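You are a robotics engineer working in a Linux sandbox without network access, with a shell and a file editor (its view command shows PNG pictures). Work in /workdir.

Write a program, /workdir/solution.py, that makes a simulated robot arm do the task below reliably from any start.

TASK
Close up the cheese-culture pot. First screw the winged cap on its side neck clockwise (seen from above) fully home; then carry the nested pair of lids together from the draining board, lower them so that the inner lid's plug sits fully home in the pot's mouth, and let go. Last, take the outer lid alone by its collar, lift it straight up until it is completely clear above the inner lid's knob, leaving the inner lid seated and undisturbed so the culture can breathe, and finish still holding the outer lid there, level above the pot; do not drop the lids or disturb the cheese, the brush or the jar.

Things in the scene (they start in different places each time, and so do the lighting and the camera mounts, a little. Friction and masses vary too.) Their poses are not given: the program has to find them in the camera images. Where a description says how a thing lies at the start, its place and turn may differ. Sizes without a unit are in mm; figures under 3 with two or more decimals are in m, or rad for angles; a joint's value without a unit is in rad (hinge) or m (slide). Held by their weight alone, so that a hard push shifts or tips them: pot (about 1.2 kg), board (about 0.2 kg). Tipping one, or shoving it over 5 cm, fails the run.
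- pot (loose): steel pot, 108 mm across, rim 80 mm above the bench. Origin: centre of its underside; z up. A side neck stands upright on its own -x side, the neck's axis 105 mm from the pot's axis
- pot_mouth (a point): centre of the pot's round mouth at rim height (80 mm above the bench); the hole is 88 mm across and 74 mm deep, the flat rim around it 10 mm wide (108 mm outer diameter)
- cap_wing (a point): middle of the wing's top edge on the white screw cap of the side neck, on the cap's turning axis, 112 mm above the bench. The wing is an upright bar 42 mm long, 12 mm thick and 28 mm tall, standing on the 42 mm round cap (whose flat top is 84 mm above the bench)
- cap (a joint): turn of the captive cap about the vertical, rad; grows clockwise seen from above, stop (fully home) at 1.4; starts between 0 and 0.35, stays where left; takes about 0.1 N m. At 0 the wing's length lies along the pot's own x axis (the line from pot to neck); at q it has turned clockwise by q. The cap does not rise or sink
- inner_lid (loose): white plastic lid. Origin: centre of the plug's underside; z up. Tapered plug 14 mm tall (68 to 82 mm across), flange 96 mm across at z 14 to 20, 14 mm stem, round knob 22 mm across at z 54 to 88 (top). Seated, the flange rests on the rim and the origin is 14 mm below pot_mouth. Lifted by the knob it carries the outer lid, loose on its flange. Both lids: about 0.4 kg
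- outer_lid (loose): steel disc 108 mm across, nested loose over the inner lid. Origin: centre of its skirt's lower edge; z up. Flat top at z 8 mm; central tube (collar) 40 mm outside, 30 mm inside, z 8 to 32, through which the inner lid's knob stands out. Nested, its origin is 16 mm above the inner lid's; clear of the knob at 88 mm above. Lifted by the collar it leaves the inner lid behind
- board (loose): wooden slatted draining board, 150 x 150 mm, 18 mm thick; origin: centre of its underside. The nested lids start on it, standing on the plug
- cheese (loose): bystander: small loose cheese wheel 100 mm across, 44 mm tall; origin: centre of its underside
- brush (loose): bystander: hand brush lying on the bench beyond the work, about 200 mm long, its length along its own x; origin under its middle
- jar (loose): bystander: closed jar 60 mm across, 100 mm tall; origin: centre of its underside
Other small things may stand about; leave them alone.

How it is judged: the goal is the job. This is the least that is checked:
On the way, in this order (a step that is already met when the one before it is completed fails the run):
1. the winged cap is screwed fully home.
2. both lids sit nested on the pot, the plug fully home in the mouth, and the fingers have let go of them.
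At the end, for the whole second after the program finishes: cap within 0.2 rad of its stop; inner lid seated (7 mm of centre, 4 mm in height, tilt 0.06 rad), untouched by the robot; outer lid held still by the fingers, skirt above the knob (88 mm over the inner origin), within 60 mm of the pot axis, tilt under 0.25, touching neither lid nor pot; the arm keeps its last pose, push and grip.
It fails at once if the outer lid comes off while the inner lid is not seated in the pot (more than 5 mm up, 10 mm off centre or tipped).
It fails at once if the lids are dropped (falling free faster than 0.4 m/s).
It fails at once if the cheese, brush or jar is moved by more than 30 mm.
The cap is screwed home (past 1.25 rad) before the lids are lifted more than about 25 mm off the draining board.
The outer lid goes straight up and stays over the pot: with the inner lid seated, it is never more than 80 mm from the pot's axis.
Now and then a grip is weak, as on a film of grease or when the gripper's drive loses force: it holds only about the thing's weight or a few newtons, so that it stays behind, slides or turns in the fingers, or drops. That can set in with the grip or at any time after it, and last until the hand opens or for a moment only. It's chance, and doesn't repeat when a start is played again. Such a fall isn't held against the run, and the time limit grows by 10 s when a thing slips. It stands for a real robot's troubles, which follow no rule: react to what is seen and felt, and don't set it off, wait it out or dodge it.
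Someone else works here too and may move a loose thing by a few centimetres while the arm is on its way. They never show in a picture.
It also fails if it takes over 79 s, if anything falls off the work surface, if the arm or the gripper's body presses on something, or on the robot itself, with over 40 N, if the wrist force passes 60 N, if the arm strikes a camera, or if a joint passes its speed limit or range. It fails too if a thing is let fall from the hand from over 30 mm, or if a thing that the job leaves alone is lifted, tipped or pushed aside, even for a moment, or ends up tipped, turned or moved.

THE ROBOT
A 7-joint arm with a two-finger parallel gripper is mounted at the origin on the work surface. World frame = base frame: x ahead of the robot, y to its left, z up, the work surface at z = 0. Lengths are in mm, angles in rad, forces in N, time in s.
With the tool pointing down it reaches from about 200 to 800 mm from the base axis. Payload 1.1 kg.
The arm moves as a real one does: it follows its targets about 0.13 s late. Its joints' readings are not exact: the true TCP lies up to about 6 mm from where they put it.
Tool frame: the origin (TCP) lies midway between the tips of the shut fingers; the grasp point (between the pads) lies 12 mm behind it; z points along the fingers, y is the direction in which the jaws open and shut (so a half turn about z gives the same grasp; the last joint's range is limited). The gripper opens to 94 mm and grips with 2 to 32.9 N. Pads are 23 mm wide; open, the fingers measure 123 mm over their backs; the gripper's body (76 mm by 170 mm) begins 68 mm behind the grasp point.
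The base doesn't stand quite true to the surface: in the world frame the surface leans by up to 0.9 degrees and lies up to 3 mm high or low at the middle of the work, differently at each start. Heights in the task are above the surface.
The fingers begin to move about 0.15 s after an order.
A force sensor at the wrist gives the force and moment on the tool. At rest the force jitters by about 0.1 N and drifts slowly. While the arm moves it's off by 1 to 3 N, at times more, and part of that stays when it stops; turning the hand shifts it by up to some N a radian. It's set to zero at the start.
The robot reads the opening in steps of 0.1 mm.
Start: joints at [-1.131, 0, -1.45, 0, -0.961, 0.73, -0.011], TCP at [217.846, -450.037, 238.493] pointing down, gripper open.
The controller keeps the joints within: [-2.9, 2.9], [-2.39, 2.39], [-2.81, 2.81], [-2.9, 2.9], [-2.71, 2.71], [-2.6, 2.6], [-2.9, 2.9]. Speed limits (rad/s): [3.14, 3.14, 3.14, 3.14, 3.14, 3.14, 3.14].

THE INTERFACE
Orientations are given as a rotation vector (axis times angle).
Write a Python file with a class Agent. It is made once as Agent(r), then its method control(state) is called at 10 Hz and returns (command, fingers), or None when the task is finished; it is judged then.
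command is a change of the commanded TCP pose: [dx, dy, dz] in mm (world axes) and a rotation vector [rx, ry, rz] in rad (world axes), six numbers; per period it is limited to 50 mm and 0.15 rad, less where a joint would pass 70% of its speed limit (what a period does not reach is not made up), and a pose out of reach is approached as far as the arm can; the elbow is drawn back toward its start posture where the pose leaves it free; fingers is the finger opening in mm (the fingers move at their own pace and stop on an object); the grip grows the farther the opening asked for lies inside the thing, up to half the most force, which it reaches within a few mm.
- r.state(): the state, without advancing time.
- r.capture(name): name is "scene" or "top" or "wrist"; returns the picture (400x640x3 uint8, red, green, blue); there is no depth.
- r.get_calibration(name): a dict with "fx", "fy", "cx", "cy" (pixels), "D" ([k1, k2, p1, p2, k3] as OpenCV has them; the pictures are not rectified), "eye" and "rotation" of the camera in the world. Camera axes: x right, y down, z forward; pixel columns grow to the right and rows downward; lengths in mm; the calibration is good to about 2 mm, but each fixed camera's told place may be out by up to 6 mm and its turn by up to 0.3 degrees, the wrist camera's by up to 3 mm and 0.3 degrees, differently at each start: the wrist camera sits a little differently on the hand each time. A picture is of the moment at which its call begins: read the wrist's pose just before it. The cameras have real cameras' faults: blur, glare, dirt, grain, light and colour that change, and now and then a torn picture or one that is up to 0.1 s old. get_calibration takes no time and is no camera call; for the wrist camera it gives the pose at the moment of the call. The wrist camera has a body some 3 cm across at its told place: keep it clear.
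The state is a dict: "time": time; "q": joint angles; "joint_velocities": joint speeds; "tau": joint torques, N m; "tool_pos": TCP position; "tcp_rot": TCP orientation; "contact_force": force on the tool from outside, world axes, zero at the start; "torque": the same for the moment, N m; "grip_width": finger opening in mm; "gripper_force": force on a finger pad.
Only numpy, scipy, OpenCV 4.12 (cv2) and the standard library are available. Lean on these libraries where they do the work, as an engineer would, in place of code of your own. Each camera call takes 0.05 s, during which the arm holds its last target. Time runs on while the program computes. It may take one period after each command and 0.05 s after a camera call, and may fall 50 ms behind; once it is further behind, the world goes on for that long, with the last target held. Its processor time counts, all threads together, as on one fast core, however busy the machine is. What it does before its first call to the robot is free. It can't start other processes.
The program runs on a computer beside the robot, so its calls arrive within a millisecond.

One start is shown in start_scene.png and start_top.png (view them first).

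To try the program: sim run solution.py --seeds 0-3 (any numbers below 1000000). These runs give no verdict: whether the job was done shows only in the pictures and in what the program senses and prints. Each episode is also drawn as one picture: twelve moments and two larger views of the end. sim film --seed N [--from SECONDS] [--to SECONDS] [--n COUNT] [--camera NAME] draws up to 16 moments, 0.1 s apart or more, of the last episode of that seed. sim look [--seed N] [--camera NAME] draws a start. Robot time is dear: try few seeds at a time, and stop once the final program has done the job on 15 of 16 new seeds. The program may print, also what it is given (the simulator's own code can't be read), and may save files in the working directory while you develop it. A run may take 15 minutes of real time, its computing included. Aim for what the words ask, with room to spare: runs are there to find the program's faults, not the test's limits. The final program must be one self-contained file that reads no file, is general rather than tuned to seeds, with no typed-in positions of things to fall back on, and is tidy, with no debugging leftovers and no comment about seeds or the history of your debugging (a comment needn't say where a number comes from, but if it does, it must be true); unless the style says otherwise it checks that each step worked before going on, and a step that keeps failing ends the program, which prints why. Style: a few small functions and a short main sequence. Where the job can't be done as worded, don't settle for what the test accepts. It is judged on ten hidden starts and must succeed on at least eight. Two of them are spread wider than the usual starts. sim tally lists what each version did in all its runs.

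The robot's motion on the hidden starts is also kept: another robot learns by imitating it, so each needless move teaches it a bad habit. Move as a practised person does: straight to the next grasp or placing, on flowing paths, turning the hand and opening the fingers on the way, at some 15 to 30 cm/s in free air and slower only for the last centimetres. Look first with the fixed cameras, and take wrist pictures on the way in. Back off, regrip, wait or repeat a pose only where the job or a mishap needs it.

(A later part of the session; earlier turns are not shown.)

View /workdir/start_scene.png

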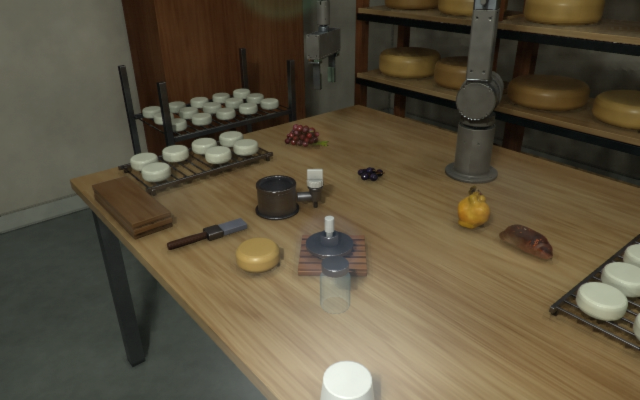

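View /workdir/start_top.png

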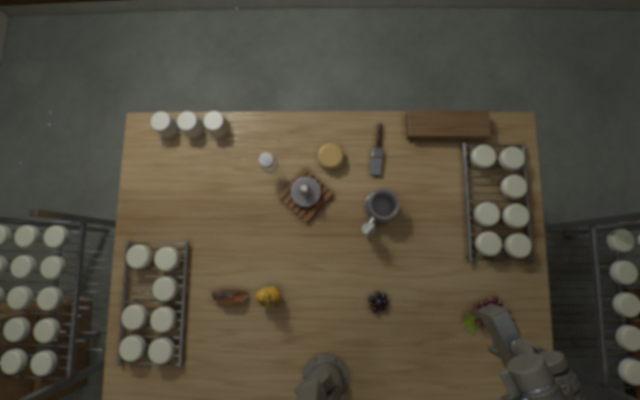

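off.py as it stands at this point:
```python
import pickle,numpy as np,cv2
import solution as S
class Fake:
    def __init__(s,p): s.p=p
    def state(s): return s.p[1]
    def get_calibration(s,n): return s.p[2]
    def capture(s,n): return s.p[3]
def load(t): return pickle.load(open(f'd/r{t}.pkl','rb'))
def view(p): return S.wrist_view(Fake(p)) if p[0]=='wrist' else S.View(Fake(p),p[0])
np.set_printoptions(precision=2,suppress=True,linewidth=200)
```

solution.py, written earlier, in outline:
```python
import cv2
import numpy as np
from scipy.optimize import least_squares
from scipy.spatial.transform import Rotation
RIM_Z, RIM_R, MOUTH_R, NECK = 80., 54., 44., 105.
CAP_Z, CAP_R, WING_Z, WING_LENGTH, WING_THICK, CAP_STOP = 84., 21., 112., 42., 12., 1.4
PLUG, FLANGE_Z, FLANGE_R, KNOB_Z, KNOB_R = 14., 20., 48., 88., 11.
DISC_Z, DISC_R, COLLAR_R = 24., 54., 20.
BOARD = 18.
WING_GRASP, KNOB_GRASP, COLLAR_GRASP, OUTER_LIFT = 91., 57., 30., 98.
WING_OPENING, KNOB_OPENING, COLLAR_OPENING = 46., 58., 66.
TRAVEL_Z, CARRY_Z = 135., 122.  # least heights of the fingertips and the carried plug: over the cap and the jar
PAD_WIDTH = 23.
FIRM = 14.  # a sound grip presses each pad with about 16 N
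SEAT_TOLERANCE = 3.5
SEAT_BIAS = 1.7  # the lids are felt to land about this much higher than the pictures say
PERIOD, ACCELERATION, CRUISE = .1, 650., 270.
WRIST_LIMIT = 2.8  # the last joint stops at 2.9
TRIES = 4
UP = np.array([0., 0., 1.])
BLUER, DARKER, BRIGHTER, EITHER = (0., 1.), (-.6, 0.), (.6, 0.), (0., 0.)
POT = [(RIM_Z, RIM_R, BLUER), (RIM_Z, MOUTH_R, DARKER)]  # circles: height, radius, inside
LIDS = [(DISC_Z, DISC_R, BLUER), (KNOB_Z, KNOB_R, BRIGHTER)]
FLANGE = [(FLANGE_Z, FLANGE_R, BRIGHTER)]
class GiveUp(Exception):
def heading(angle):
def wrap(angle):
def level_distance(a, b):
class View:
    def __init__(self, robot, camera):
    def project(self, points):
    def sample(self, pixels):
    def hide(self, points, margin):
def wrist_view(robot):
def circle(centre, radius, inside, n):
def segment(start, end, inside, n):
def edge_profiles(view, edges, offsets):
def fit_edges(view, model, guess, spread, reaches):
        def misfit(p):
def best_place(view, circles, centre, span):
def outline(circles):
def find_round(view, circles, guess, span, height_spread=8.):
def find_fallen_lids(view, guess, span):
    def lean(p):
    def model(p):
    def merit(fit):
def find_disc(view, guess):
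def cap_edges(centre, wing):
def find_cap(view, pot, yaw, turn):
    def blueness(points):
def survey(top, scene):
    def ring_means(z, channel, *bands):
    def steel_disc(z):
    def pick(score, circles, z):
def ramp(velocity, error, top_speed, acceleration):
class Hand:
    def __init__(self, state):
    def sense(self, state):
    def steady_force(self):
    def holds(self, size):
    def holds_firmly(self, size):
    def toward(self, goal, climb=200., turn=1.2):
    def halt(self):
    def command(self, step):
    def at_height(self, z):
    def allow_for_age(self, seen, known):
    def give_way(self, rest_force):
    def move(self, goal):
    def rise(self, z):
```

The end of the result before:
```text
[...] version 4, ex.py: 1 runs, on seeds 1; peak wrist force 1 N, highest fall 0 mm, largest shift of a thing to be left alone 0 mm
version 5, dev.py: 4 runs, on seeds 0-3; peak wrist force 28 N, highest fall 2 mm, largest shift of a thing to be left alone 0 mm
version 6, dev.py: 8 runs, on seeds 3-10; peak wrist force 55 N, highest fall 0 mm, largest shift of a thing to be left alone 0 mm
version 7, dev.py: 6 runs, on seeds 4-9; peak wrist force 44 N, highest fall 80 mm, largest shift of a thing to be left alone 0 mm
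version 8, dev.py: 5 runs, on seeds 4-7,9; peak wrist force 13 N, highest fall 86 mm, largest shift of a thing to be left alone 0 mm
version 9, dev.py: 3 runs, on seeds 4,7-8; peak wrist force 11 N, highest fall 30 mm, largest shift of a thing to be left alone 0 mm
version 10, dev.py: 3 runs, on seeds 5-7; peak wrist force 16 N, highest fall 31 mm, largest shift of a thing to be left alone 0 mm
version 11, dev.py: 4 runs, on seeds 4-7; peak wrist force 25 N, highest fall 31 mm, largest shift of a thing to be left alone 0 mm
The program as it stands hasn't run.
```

```bash
cd /workdir && sed -n 259,584p solution.py
```

```text


def survey(top, scene):
    """Rough origins of the pot and the lids, and the pot's yaw, or None if they are not plain to see.
    Both are steel discs from above, one hollow and one with a white knob; the scene camera confirms them."""
    step = 4.
    grid = np.stack(np.meshgrid(np.arange(100, 860, step), np.arange(-600, 600, step), [0.]), -1)[:, :, 0]
    radius = np.hypot(*np.mgrid[-20:21, -20:21]) * step

    def ring_means(z, channel, *bands):
        tone = top.sample(top.project(grid + z * UP))[0][..., channel]
        masks = [np.float32((radius >= low) & (radius <= high)) for low, high in bands]
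        return [cv2.filter2D(tone, -1, mask / mask.sum()) for mask in masks]

    def steel_disc(z):
        middle, edge, around = ring_means(z, 1, (0, 30), (36, 50), (62, 78))
        return np.maximum(np.minimum(middle, edge) - around, 0)

    def pick(score, circles, z):
        best = (.1, None)
        while score.max() > best[0]:
            place = grid.reshape(-1, 3)[score.argmax()] + z * UP
            weight = .5 if find_round(scene, circles, place, 36., .5) is None else 1.
            best = max(best, (weight * score.max(), place), key=lambda entry: entry[0])
            score = score * (np.linalg.norm(grid - place, axis=-1) > 70)
        return best[1]

    hollow = np.clip(np.subtract(*ring_means(RIM_Z, 0, (44, 54), (0, 32))), -.3, .3)
    knob = np.clip(np.subtract(*ring_means(BOARD + KNOB_Z - 4, 0, (0, 9), (18, 34))), -.4, .4)
    pot = pick(steel_disc(RIM_Z) * (1 + 2 * hollow - 2 * np.maximum(cv2.dilate(knob, np.ones((7, 7))), 0)), POT, 0)
    if pot is None:
        return None
    apart = np.linalg.norm(grid - pot, axis=-1) > RIM_R + DISC_R
    lids = pick(steel_disc(BOARD + DISC_Z) * (1 + 2 * knob) * apart, LIDS, BOARD)

    yaws = np.arange(-np.pi, np.pi, .02)
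    spots = np.vstack([r * heading(np.arange(16) * np.pi / 8) for r in (5, 11, 17, 32, 38)])
    tones, _ = top.sample(top.project((pot + (CAP_Z + 10) * UP - NECK * heading(yaws))[:, None] + spots))
    white = tones @ np.float32([.5, 1])
    cap = white[:, :48].mean(1) - white[:, 48:].mean(1)
    return None if lids is None or cap.max() < .1 else (pot, lids, yaws[cap.argmax()])


# ---------------------------------------------------------------- moving

def ramp(velocity, error, top_speed, acceleration):
    """Next velocity toward a goal, within the speed and the acceleration, braking in time to stop on it."""
    distance, change = np.linalg.norm(error), acceleration * PERIOD
    speed = min(top_speed, np.sqrt(1.6 * acceleration * distance + change ** 2 / 4) - change / 2, distance / PERIOD)
    wanted = error * speed / max(distance, 1e-9) - velocity
    allowed = 1.5 * change if wanted @ velocity < 0 else change
    return velocity + wanted * min(1., allowed / max(np.linalg.norm(wanted), 1e-9))


class Hand:
    """The hand, pointing down. pose is the commanded (x, y, z, yaw); its motions are generators of commands."""

    def __init__(self, state):
        self.forces, self.position, self.yaw = [], np.array(state["tool_pos"]), np.pi
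        self.sense(state)
        self.pose, self.velocity = np.r_[self.position, self.yaw], np.zeros(4)
        self.opening, self.ticks, self.still = self.width, 0, 0

    def sense(self, state):
        x_axis = Rotation.from_rotvec(state["tcp_rot"]).apply([1, 0, 0])
        self.yaw += wrap(np.arctan2(x_axis[1], x_axis[0]) - self.yaw)
        self.previous, self.position, self.last_joint = self.position, np.array(state["tool_pos"]), state["q"][-1]
        self.force, self.twist = np.array(state["contact_force"]), state["torque"][2]
        self.width, self.squeeze = state["grip_width"], state["gripper_force"]
        self.forces = self.forces[-4:] + [self.force]

    def steady_force(self):
        return np.median(self.forces, axis=0)

    def holds(self, size):
        return abs(self.width - size) < 3.5 and self.squeeze > .3

    def holds_firmly(self, size):
        return self.holds(size) and self.squeeze > FIRM

    def toward(self, goal, climb=200., turn=1.2):
        """The command for one period of motion toward a pose. A hard push from below stops any descent."""
        if self.force[2] > 14 and max(goal[2], self.pose[2]) < self.position[2]:
            return self.halt()
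        error = goal - self.pose
        for axes, top_speed, acceleration in ((slice(0, 2), CRUISE, ACCELERATION), (slice(2, 3), climb, ACCELERATION),
                                              (slice(3, 4), turn, 4.)):
            self.velocity[axes] = ramp(self.velocity[axes], error[axes], top_speed, acceleration)
        return self.command(self.velocity * PERIOD)

    def halt(self):
        """The command that stops the hand at once, at the height it has reached."""
        self.velocity[:] = 0
        return self.command(np.r_[0, 0, np.clip(self.position[2] - self.pose[2], -25, 25), 0])

    def command(self, step):
        self.pose = self.pose + step
        self.ticks += 1
        self.still = self.still + 1 if (np.abs(step) < [.5, .5, .5, .005]).all() else 0
        if self.still > 8 and np.linalg.norm(self.force) < 6:
            # The arm does not make up what it could not reach: once it has settled, count from where it is.
            self.pose, self.still = np.r_[self.position, self.yaw], 0
        return [*step[:3], 0., 0., step[3]], self.opening

    def at_height(self, z):
        return np.r_[self.pose[:2], z, self.pose[3]]

    def allow_for_age(self, seen, known):
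        """A picture may be one period old, which shifts what it shows along the hand's last motion.
        Of the places that would explain it, this is the one nearest to what was known."""
        motion = self.position - self.previous
        age = np.clip((seen - known) @ motion / (motion @ motion + 1e-9), 0, 1)
        return seen - age * motion * [1, 1, 0]

    def give_way(self, rest_force):
        """The commanded pose, shifted sideways so as to ease a sideways push."""
        push = (self.force - rest_force)[:2]
        push *= max(0., 1 - 2. / max(np.linalg.norm(push), 1e-9))
        return self.pose + np.r_[np.clip(.15 * push, -1, 1), 0, 0]

    def move(self, goal):
        for _ in range(60):
            if np.linalg.norm(self.position - goal[:3]) < 6 and abs(self.yaw - goal[3]) < .05:
                return
            yield self.toward(goal, climb=150.)

    def rise(self, z):
        if z > self.position[2]:
            yield from self.move(self.at_height(z))

    def lower(self, z, holding=None):
        """Go down to z, slowly at the end. Halts and returns False if something pushes back first,
        or if the thing of size holding leaves the fingers."""
        limit = min(self.steady_force()[2] + 6, 12)
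        while self.pose[2] > z + .2:
            if self.force[2] > limit or holding and not self.holds(holding):
                yield self.halt()
                return False
            yield self.toward(self.at_height(z), climb=np.clip(3 * (self.pose[2] - z), 45, 55 if holding else 130))
        return True

    def put_back(self, z, size, opening):
        """Set a badly held thing down, with the fingertips at z, and open the hand."""
        if self.holds(size):
            yield self.halt()
            yield from self.lower(z, size)
        for _ in range(2 if self.holds(size) else 0):
            yield self.toward(self.pose)
        yield from self.release(opening, opening - 10)

    def grip(self, size):
        """Close on a thing of this size, and no further than a full grip needs. True if it is held firmly."""
        self.opening, rest_force = size - 9, self.steady_force()
        for tick in range(15):
            before = self.width
            yield self.toward(self.give_way(rest_force))
            if tick > 2 and before - self.width < .5:
                break
        return self.holds_firmly(size)

    def release(self, opening, enough):
        """Open the fingers, and wait until they are enough apart for the hand to move."""
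        self.opening, goal = opening, self.pose
        for _ in range(10):
            yield self.toward(goal)
            if self.width > enough:
                return

    def approach(self, target, look, clearance, travel_z):
        """Glide over a thing and down round it, calling look(span) on the way in. target() is the grasp pose as
        last seen; the thing's top is clearance above it. False if the thing is not seen or is bumped into."""
        seen_at, blind, rest_force, descending = None, 0, self.force, False
        turn = np.clip(abs(target()[3] - self.pose[3]) * CRUISE / (level_distance(target(), self.pose) + 1), .4, 1.2)
        for _ in range(150):
            above = self.position[2] - target()[2] - clearance
            calm = np.linalg.norm(self.velocity[:2]) < 90 and level_distance(target(), self.position) < 50
            if calm and above > 6 and self.ticks % 2 == 0:
                seen_at, blind = (above, 0) if look(60. + 15 * blind) else (seen_at, blind + 1)
            goal = target()
            away = level_distance(goal, self.position)
            aligned = away < 4 and abs(goal[3] - self.yaw) < .1 and seen_at is not None and seen_at < 60
            descending = aligned or descending and above < 6 and away < 9
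            if above > 12:
                rest_force = self.steady_force()
            if blind > 5 or descending and self.force[2] - rest_force[2] > 7:
                yield self.halt()
                return False
            if descending and self.pose[2] - goal[2] < 1:
                return True
            hover = 50 + min(.5 * away, 40) if seen_at is None or blind > 1 else 16 + min(.7 * away, 74)
            z = goal[2] if descending else max(goal[2] + clearance + hover, travel_z if away > 60 else 0)
            if seen_at is not None and blind < 2 and above > 8:
                z = min(z, max(self.pose[2], goal[2] + clearance + 10))
            if not descending and self.pose[2] < (travel_z if away > 60 else goal[2] + clearance + 6):
                goal = self.pose
            climb = 200. if z > self.pose[2] else np.clip(55 + 1.6 * above, 55, 170)
            yield self.toward(np.r_[goal[:2], z, goal[3]], climb=climb, turn=turn)
        return False


# ---------------------------------------------------------------- the job

class Agent:
    def __init__(self, r):
        self.robot, self.hand, self.job = r, None, self.main()
        self.pot = self.lids = self.pot_yaw = None  # as last seen
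        self.cap_turn = .175  # the middle of its range at the start, until seen
        self.jaw_yaw = np.pi  # the hand's yaw on the wing, less the wing's own
        self.cap_sightings = []  # (pot's yaw, cap's turn) since the pot last moved
        self.scene_offset = np.zeros(3)  # where the scene camera sees a thing, less where the wrist camera does
        self.sighting_yaw = 0.  # the hand's yaw when the wrist camera placed the pot
        self.held = None  # the carried lids' origin as the wrist camera sees it, less the TCP
        self.lean_axis = None  # its bearing, if the lids were found leaning after a mishap
        self.laden_force = 0.  # upward force on the wrist with both lids hanging from it

    def control(self, state):
        self.hand = self.hand or Hand(state)
        self.hand.sense(state)
        try:
            return next(self.job, None)
        except GiveUp as reason:
            print("Giving up:", reason)
            return None

    def main(self):
        yield from self.retry(self.find_things, "the pot and the lids cannot be found")
        yield from self.retry(self.reach_wing, "the fingers cannot be put round the wing")
        yield from self.retry(self.screw_cap, "the cap does not go home")
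        yield from self.retry(self.put_lids_on, "the lids cannot be seated on the pot")
        yield from self.retry(self.lift_outer_lid, "the outer lid cannot be lifted clear")
        self.check_inner_lid()
        print("Done.")

    @staticmethod
    def retry(step, reason):
        """Run a step, which returns None or what went wrong, until it works."""
        for _ in range(TRIES):
            trouble = yield from step()
            if trouble is None:
                return
            print(f"{step.__name__}: {trouble}")
        raise GiveUp(reason)

    def find_things(self):
        layout = survey(View(self.robot, "top"), View(self.robot, "scene"))
        if layout is None:
            yield self.hand.toward(self.hand.pose)
            return "not seen in the fixed cameras"
        self.pot, self.lids, self.pot_yaw = layout

    def pot_in_scene(self, default=None):
        """The pot's origin by the scene camera, or default if it is not seen. Lids in the hand are masked out."""
        view = View(self.robot, "scene")
        if self.held is not None:
            origin = self.hand.position + self.held + self.scene_offset
            view.hide(np.vstack([circle(origin + z * UP, r, EITHER, 16)[:, :3]
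                                 for z, r in ((0, 36), (PLUG, DISC_R), (DISC_Z, DISC_R), (150, 30))]), 3)
        pot = find_round(view, POT, self.pot + self.scene_offset, 50., .01)
        return default if pot is None else pot - self.scene_offset

    # The cap

    def wing_grasp(self):
        cap = self.pot - NECK * heading(self.pot_yaw)
        return np.r_[cap + WING_GRASP * UP, self.jaw_yaw + self.pot_yaw - self.cap_turn]

    def look_at_cap(self, span):
        view = wrist_view(self.robot)
        pot = find_round(view, POT, self.pot, span)
        if pot is None:
            return False
        cap = find_cap(view, pot, self.pot_yaw, self.cap_turn)
        pot = self.hand.allow_for_age(pot, self.pot)
        if level_distance(pot, self.pot) > 8:
            self.cap_sightings = []
        self.pot, self.sighting_yaw = np.r_[pot[:2], (pot[2] + self.pot[2]) / 2], self.hand.yaw
        if cap is not None:
            self.cap_sightings.append(cap)
            self.pot_yaw, self.cap_turn = np.median(self.cap_sightings, axis=0)
        return bool(self.cap_sightings)

    def reach_wing(self):
        self.hand.opening = WING_OPENING
        if not (yield from self.hand.approach(self.wing_grasp, self.look_at_cap, WING_Z - WING_GRASP, TRAVEL_Z)):
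            yield from self.hand.rise(self.pot[2] + WING_Z + 110)
            return "the wing was not seen, or was bumped into"
        for _ in range(TRIES):
            pot = self.pot_in_scene()
            if pot is not None:
                self.scene_offset += pot - self.pot
                return None

    def screw_cap(self):
        hand = self.hand
        yield from hand.grip(WING_THICK)
        missed = not hand.holds(WING_THICK) and hand.width < WING_THICK
        at_home = not missed and (yield from self.turn_wing())
        yield from hand.release(WING_OPENING, WING_THICK + 4)
        if at_home:
            return None
        if missed:
            self.cap_sightings = []
            yield from self.retry(self.reach_wing, "the fingers cannot be put round the wing")
            return "the fingers shut on nothing"
        if hand.last_joint > WRIST_LIMIT - .1:
            self.jaw_yaw += np.pi
            yield from hand.rise(self.pot[2] + WING_Z + 20)
            yield from hand.move(np.r_[hand.pose[:3], self.wing_grasp()[3]])
            yield from hand.lower(self.wing_grasp()[2])
            return "the wrist ran out of travel"
        yield from hand.move(np.r_[hand.pose[:3], self.wing_grasp()[3]])
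        return "the wing turned in the fingers"

    def turn_wing(self):
        """Turn until the wing stands at the stop's angle to the pot; True if it does. The pot swings round under
        little more than the cap's own torque, so the stop is not leant on, and the pot's yaw is checked after."""
        hand, axis = self.hand, self.wing_grasp()[:3]
        rest_force, rest_twist = hand.force, hand.twist
        for _ in range(3):
            home = self.jaw_yaw + self.pot_yaw - CAP_STOP
            end = max(home, hand.yaw - (WRIST_LIMIT - hand.last_joint))
            for _ in range(60):
                if hand.yaw < end or not hand.holds(WING_THICK) or hand.twist - rest_twist > .35:
                    break
                yield hand.toward(np.r_[hand.give_way(rest_force)[:3], end - .015],
                                  turn=np.clip(6 * (hand.pose[3] - end), .4, 1.3))
```

```bash
cd /workdir && rm -f d/r4508_99.pkl && cat > t_scene.py <<'E'
from off import *
import glob
for f in sorted(glob.glob('d/r*.pkl')):
    t=f[3:-4]; L,P=load(t); cur=''; out=[]
    for e in L:
        if e[0]=='tick': cur=e[4]
        elif e[0]=='fit' and P[e[1]][0]=='scene' and cur!='' and len(e[3])>100:
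            out.append((e[1],cur.split('/')[-1][:6],np.round(e[2][0][:2],1).tolist(),round(e[2][1],2),round(e[2][2],2)))
    print(t); [print('   ',o) for o in out[:9]]
E
python3 t_scene.py
```

View /workdir/start_scene.png

```text
4006_243
    (5, 'approa', [625.8, 138.3], np.float64(1.0), np.float64(0.78))
    (6, 'turn_w', [626.4, 137.7], np.float64(1.0), np.float64(0.78))
    (14, 'carry_', [626.4, 137.6], np.float64(1.0), np.float64(0.76))
    (18, 'lift_l', [627.4, 132.7], np.float64(0.52), np.float64(0.4))
    (19, 'carry_', [611.8, 122.3], np.float64(0.0), 0.0)
    (21, 'move', [636.6, 146.9], np.float64(0.77), np.float64(0.44))
    (22, 'move', [638.1, 144.6], np.float64(0.76), np.float64(0.51))
    (23, 'carry_', [622.1, 124.6], np.float64(0.0), 0.0)
4183_52
    (8, 'approa', [576.5, 133.1], np.float64(1.0), np.float64(0.95))
    (9, 'screw_', [577.1, 133.1], np.float64(1.0), np.float64(0.95))
    (18, 'carry_', [577.2, 132.7], np.float64(1.0), np.float64(0.89))
    (19, 'carry_', [576.2, 131.9], np.float64(0.66), np.float64(0.63))
4205_39
    (8, 'approa', [670.5, -202.0], np.float64(1.0), np.float64(0.94))
    (9, 'screw_', [670.7, -203.7], np.float64(1.0), np.float64(0.91))
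    (17, 'carry_', [666.2, -204.1], np.float64(0.65), np.float64(0.64))
    (18, 'carry_', [666.3, -205.5], np.float64(0.67), np.float64(0.57))
4227_40
    (6, 'approa', [440.6, 209.0], np.float64(1.0), np.float64(0.87))
    (7, 'turn_w', [442.7, 207.1], np.float64(1.0), np.float64(0.88))
    (16, 'carry_', [444.3, 201.9], np.float64(0.93), np.float64(0.66))
    (17, 'carry_', [441.3, 211.1], np.float64(0.67), np.float64(0.42))
    (18, 'carry_', [443.2, 199.5], np.float64(0.48), np.float64(0.33))
    (19, 'carry_', [437.7, 213.7], np.float64(0.49), np.float64(0.3))
    (20, 'carry_', [438.3, 214.0], np.float64(0.56), np.float64(0.33))
    (22, 'move', [442.0, 208.6], np.float64(0.7), np.float64(0.44))
    (23, 'move', [443.6, 202.6], np.float64(0.69), np.float64(0.47))
4244_98
    (6, 'approa', [599.1, -254.5], np.float64(1.0), np.float64(0.76))
    (7, 'turn_w', [598.3, -255.2], np.float64(1.0), np.float64(0.81))
    (18, 'carry_', [601.3, -258.1], np.float64(0.68), np.float64(0.49))
    (19, 'carry_', [599.5, -256.4], np.float64(0.62), np.float64(0.46))
4278_9
    (6, 'approa', [555.3, 78.3], np.float64(1.0), np.float64(0.93))
    (7, 'screw_', [555.6, 78.1], np.float64(1.0), np.float64(0.88))
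    (16, 'carry_', [556.4, 77.9], np.float64(1.0), np.float64(0.83))
    (17, 'carry_', [554.5, 81.4], np.float64(0.67), np.float64(0.48))
4302_208
    (5, 'approa', [546.2, -184.5], np.float64(1.0), np.float64(0.97))
    (6, 'screw_', [546.3, -184.9], np.float64(1.0), np.float64(0.95))
    (15, 'carry_', [544.4, -183.4], np.float64(0.53), np.float64(0.53))
    (16, 'carry_', [545.3, -186.8], np.float64(0.68), np.float64(0.62))
4353_59
    (6, 'approa', [481.7, -221.8], np.float64(1.0), np.float64(0.82))
    (7, 'turn_w', [481.4, -223.2], np.float64(1.0), np.float64(0.86))
    (22, 'carry_', [479.5, -220.5], np.float64(0.49), np.float64(0.34))
    (23, 'carry_', [483.1, -224.0], np.float64(0.71), np.float64(0.57))
4620_168
    (5, 'approa', [585.6, -166.1], np.float64(1.0), np.float64(0.81))
    (6, 'screw_', [585.3, -166.4], np.float64(1.0), np.float64(0.78))
    (13, 'carry_', [583.1, -166.2], np.float64(0.73), np.float64(0.48))
    (14, 'carry_', [586.9, -167.5], np.float64(0.68), np.float64(0.52))
4627_174
    (5, 'approa', [655.1, -202.9], np.float64(1.0), np.float64(0.81))
    (6, 'turn_w', [655.0, -203.1], np.float64(1.0), np.float64(0.83))
    (14, 'carry_', [654.1, -203.3], np.float64(0.69), np.float64(0.57))
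    (15, 'carry_', [655.1, -204.6], np.float64(0.68), np.float64(0.58))
```

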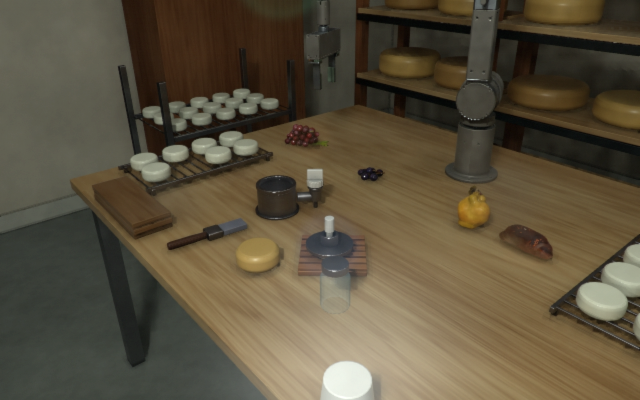

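```bash
cd /workdir && cat > t_foot.py <<'E'
from off import *
import glob
from solution import *
def shape_for(view,pot,foot,rim,side):
    b=np.arctan2(view.eye[1]-pot[1],view.eye[0]-pot[0]); parts=[]
    if rim: parts.append(outline(POT))
    if foot:
        c=circle(foot[0]*UP,foot[1],foot[2],90); parts.append(c[c[:,:2]@heading(b)[:2]>-10])
    if side:
        l=RIM_R*heading(b+np.pi/2)
        parts+= [segment(l+10*UP,l+75*UP,side,14),segment(-l+75*UP,-l+10*UP,side,14)]
    return np.vstack(parts)
res={}
for f in sorted(glob.glob('d/r*.pkl')):
    t=f[3:-4]; L,P=load(t); cur=''; items=[]
    for e in L:
        if e[0]=='tick': cur=e[4]
        elif e[0]=='fit' and P[e[1]][0]=='scene' and cur!='' and len(e[3])>100: items.append((e[1],cur,e[2][0]))
    items=[i for i in items if 'search' not in i[1]]
    ref=items[1][2]
    for name,args in dict(rim=(None,1,None),f0=((0,60,(-.3,1)),0,None),f0b=((0,60,DARKER),0,None),f0r=((0,60,(-.3,1)),1,None),fs=((0,60,(-.3,1)),0,(-.3,1))).items():
        out=[]
        for k,cur,o in items[1:9]:
            v=view(P[k]); pos=np.array(P[k][1]['tool_pos'])
            if k>items[1][0]:
                og=pos-57*UP
                v.hide(np.vstack([circle(og+z*UP,r,EITHER,16)[:,:3] for z,r in((0,36),(PLUG,DISC_R),(DISC_Z,DISC_R),(150,30))]),3)
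            sh=shape_for(v,ref,*args)
            x,s,m=fit_edges(v,lambda p:sh+np.r_[p,np.zeros(5)],ref,[20,20,.01],(7,4,2.5)); out.append(np.r_[x[:2],m/max(s,.01)])
        out=np.array(out); d=np.hypot(*(out[1:,:2]-out[0,:2]).T)
        print(t,name,out[0,:2]-ref[:2],d,out[:,2]); res.setdefault(name,[]).extend(d)
for n,d in res.items(): print(n,np.median(d),np.percentile(d,90),max(d))
E
python3 t_foot.py
```

```text
4006_243 rim [-0.1  -0.01] [ 0.12  0.1   0.1  13.44 13.59  0.1 ] [0.78 0.75 0.   0.   0.62 0.7  0.  ]
4006_243 f0 [-7.37 -5.81] [ 0.08  3.4   3.46 14.9  15.44 15.14] [0.8  0.82 0.8  0.8  0.76 0.76 0.76]
4006_243 f0b [-5.55 -2.69] [ 0.28  4.03  3.98 16.31 16.36 16.25] [0.72 0.72 0.76 0.76 0.64 0.62 0.62]
4006_243 f0r [-0.89 -1.18] [ 0.3   7.16  9.92 12.75 12.86  9.27] [0.6  0.6  0.81 0.64 0.61 0.58 0.67]
4006_243 fs [-8.47 -5.05] [ 0.3   3.47  3.44 14.56 14.65 14.76] [0.78 0.78 0.76 0.78 0.69 0.73 0.73]
4183_52 rim [-0.   -0.02] [0.42 1.42] [0.95 0.87 0.95]
4183_52 f0 [-7.34 -7.49] [0.26 0.23] [0.82 0.82 0.82]
4183_52 f0b [-3.15 -3.04] [0.13 0.22] [0.78 0.78 0.78]
4183_52 f0r [-1.05 -1.12] [0.68 1.94] [0.75 0.67 0.85]
4183_52 fs [-7.52 -7.33] [0.12 0.1 ] [0.85 0.83 0.85]
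4205_39 rim [-0.1 -0.1] [3.21 5.36] [0.9  0.89 0.83]
4205_39 f0 [ -7.26 -10.18] [0.91 1.02] [1. 1. 1.]
4205_39 f0b [-4.86 -4.08] [0.22 0.4 ] [0.88 0.92 0.92]
4205_39 f0r [-2.52 -2.64] [3.99 4.91] [0.76 0.86 0.79]
4205_39 fs [ -7.37 -10.59] [0.73 0.77] [0.91 0.88 0.9 ]
4227_40 rim [-0.01 -0.12] [4.4  4.61 0.12 0.12 8.06 1.79 3.38] [0.85 0.68 0.71 0.   0.   0.63 0.65 0.62]
4227_40 f0 [-7.44 -4.52] [0.35 0.63 0.84 0.87 0.55 0.37 0.55] [1. 1. 1. 1. 1. 1. 1. 1.]
4227_40 f0b [-3.56 -1.3 ] [1.53 0.93 1.28 0.41 0.59 0.82 0.92] [0.84 0.82 0.82 0.82 0.82 0.82 0.82 0.82]
4227_40 f0r [-1.7  -1.38] [2.06 1.59 6.47 6.73 5.43 2.96 2.83] [0.84 0.7  0.65 0.89 0.81 0.73 0.68 0.63]
4227_40 fs [-7.59 -4.23] [0.93 0.85 0.65 0.9  0.54 0.54 0.53] [0.77 0.84 0.74 0.83 0.77 0.77 0.78 0.7 ]
4244_98 rim [-0.18  0.12] [4.16 1.67] [0.79 0.69 0.78]
4244_98 f0 [-6.99 -6.24] [0.44 0.15] [1. 1. 1.]
4244_98 f0b [-6.3  -3.98] [0.19 0.27] [0.92 0.92 0.92]
4244_98 f0r [-3.28 -1.69] [1.83 3.85] [0.88 0.78 0.76]
4244_98 fs [-7.14 -6.21] [0.18 0.11] [0.96 0.95 0.95]
4278_9 rim [0.03 0.03] [1.   2.47] [0.88 0.8  0.68]
4278_9 f0 [-9.05 -6.  ] [0.29 0.27] [1. 1. 1.]
4278_9 f0b [-5.8  -0.98] [0.43 1.02] [0.7 0.7 0.7]
4278_9 f0r [-2.57 -1.08] [0.88 1.19] [0.73 0.63 0.66]
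4278_9 fs [-10.12  -5.59] [0.36 0.18] [0.83 0.83 0.83]
4302_208 rim [0.06 0.01] [2.27 2.23] [0.95 1.   0.88]
4302_208 f0 [-6.06 -6.13] [0.37 0.66] [1. 1. 1.]
4302_208 f0b [-2.63 -0.8 ] [2.11 1.57] [0.9  0.88 0.86]
4302_208 f0r [-1.77 -1.96] [2.27 2.45] [0.94 1.   0.96]
4302_208 fs [-5.96 -6.45] [0.13 0.43] [0.9  0.88 0.82]
4353_59 rim [0.17 0.27] [0.23 2.15] [0.85 0.71 0.81]
4353_59 f0 [-8.   -7.38] [1.23 1.21] [1.   0.94 1.  ]
4353_59 f0b [-8.53 -4.41] [1.38 1.52] [0.84 0.84 0.84]
4353_59 f0r [-2.18 -2.58] [3.34 1.29] [0.78 0.77 0.73]
4353_59 fs [-10.48  -5.14] [1.32 1.22] [0.9  0.95 0.87]
4620_168 rim [-0.18  0.01] [1.6 2.6] [0.8  0.68 0.76]
4620_168 f0 [-8.82 -6.7 ] [0.16 0.29] [1. 1. 1.]
4620_168 f0b [-6.35 -3.31] [0.58 0.35] [0.88 0.9  0.88]
4620_168 f0r [-3.52 -2.24] [2.42 5.02] [0.77 0.75 0.73]
4620_168 fs [-9.45 -6.44] [0.03 0.26] [0.91 0.85 0.85]
4627_174 rim [-0.05  0.09] [0.7  1.61] [0.83 0.78 0.82]
4627_174 f0 [-4.88 -9.09] [0.65 0.85] [1. 1. 1.]
4627_174 f0b [-1.4  -3.64] [0.29 0.17] [1. 1. 1.]
4627_174 f0r [-1.22 -2.79] [1.6  4.11] [0.81 0.82 0.85]
4627_174 fs [-5.3  -9.13] [0.33 0.6 ] [0.79 0.79 0.82]
rim 1.7940202192741987 5.898854765305035 13.587918657277916
f0 0.6341570644929695 5.746026492975799 15.439667468403899
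f0b 0.8164049336170918 6.475156322853347 16.35725415255385
f0r 2.957748428220351 9.39929733291892 12.855461108601196
fs 0.5445765123597262 5.685325528545887 14.761643109844563
```

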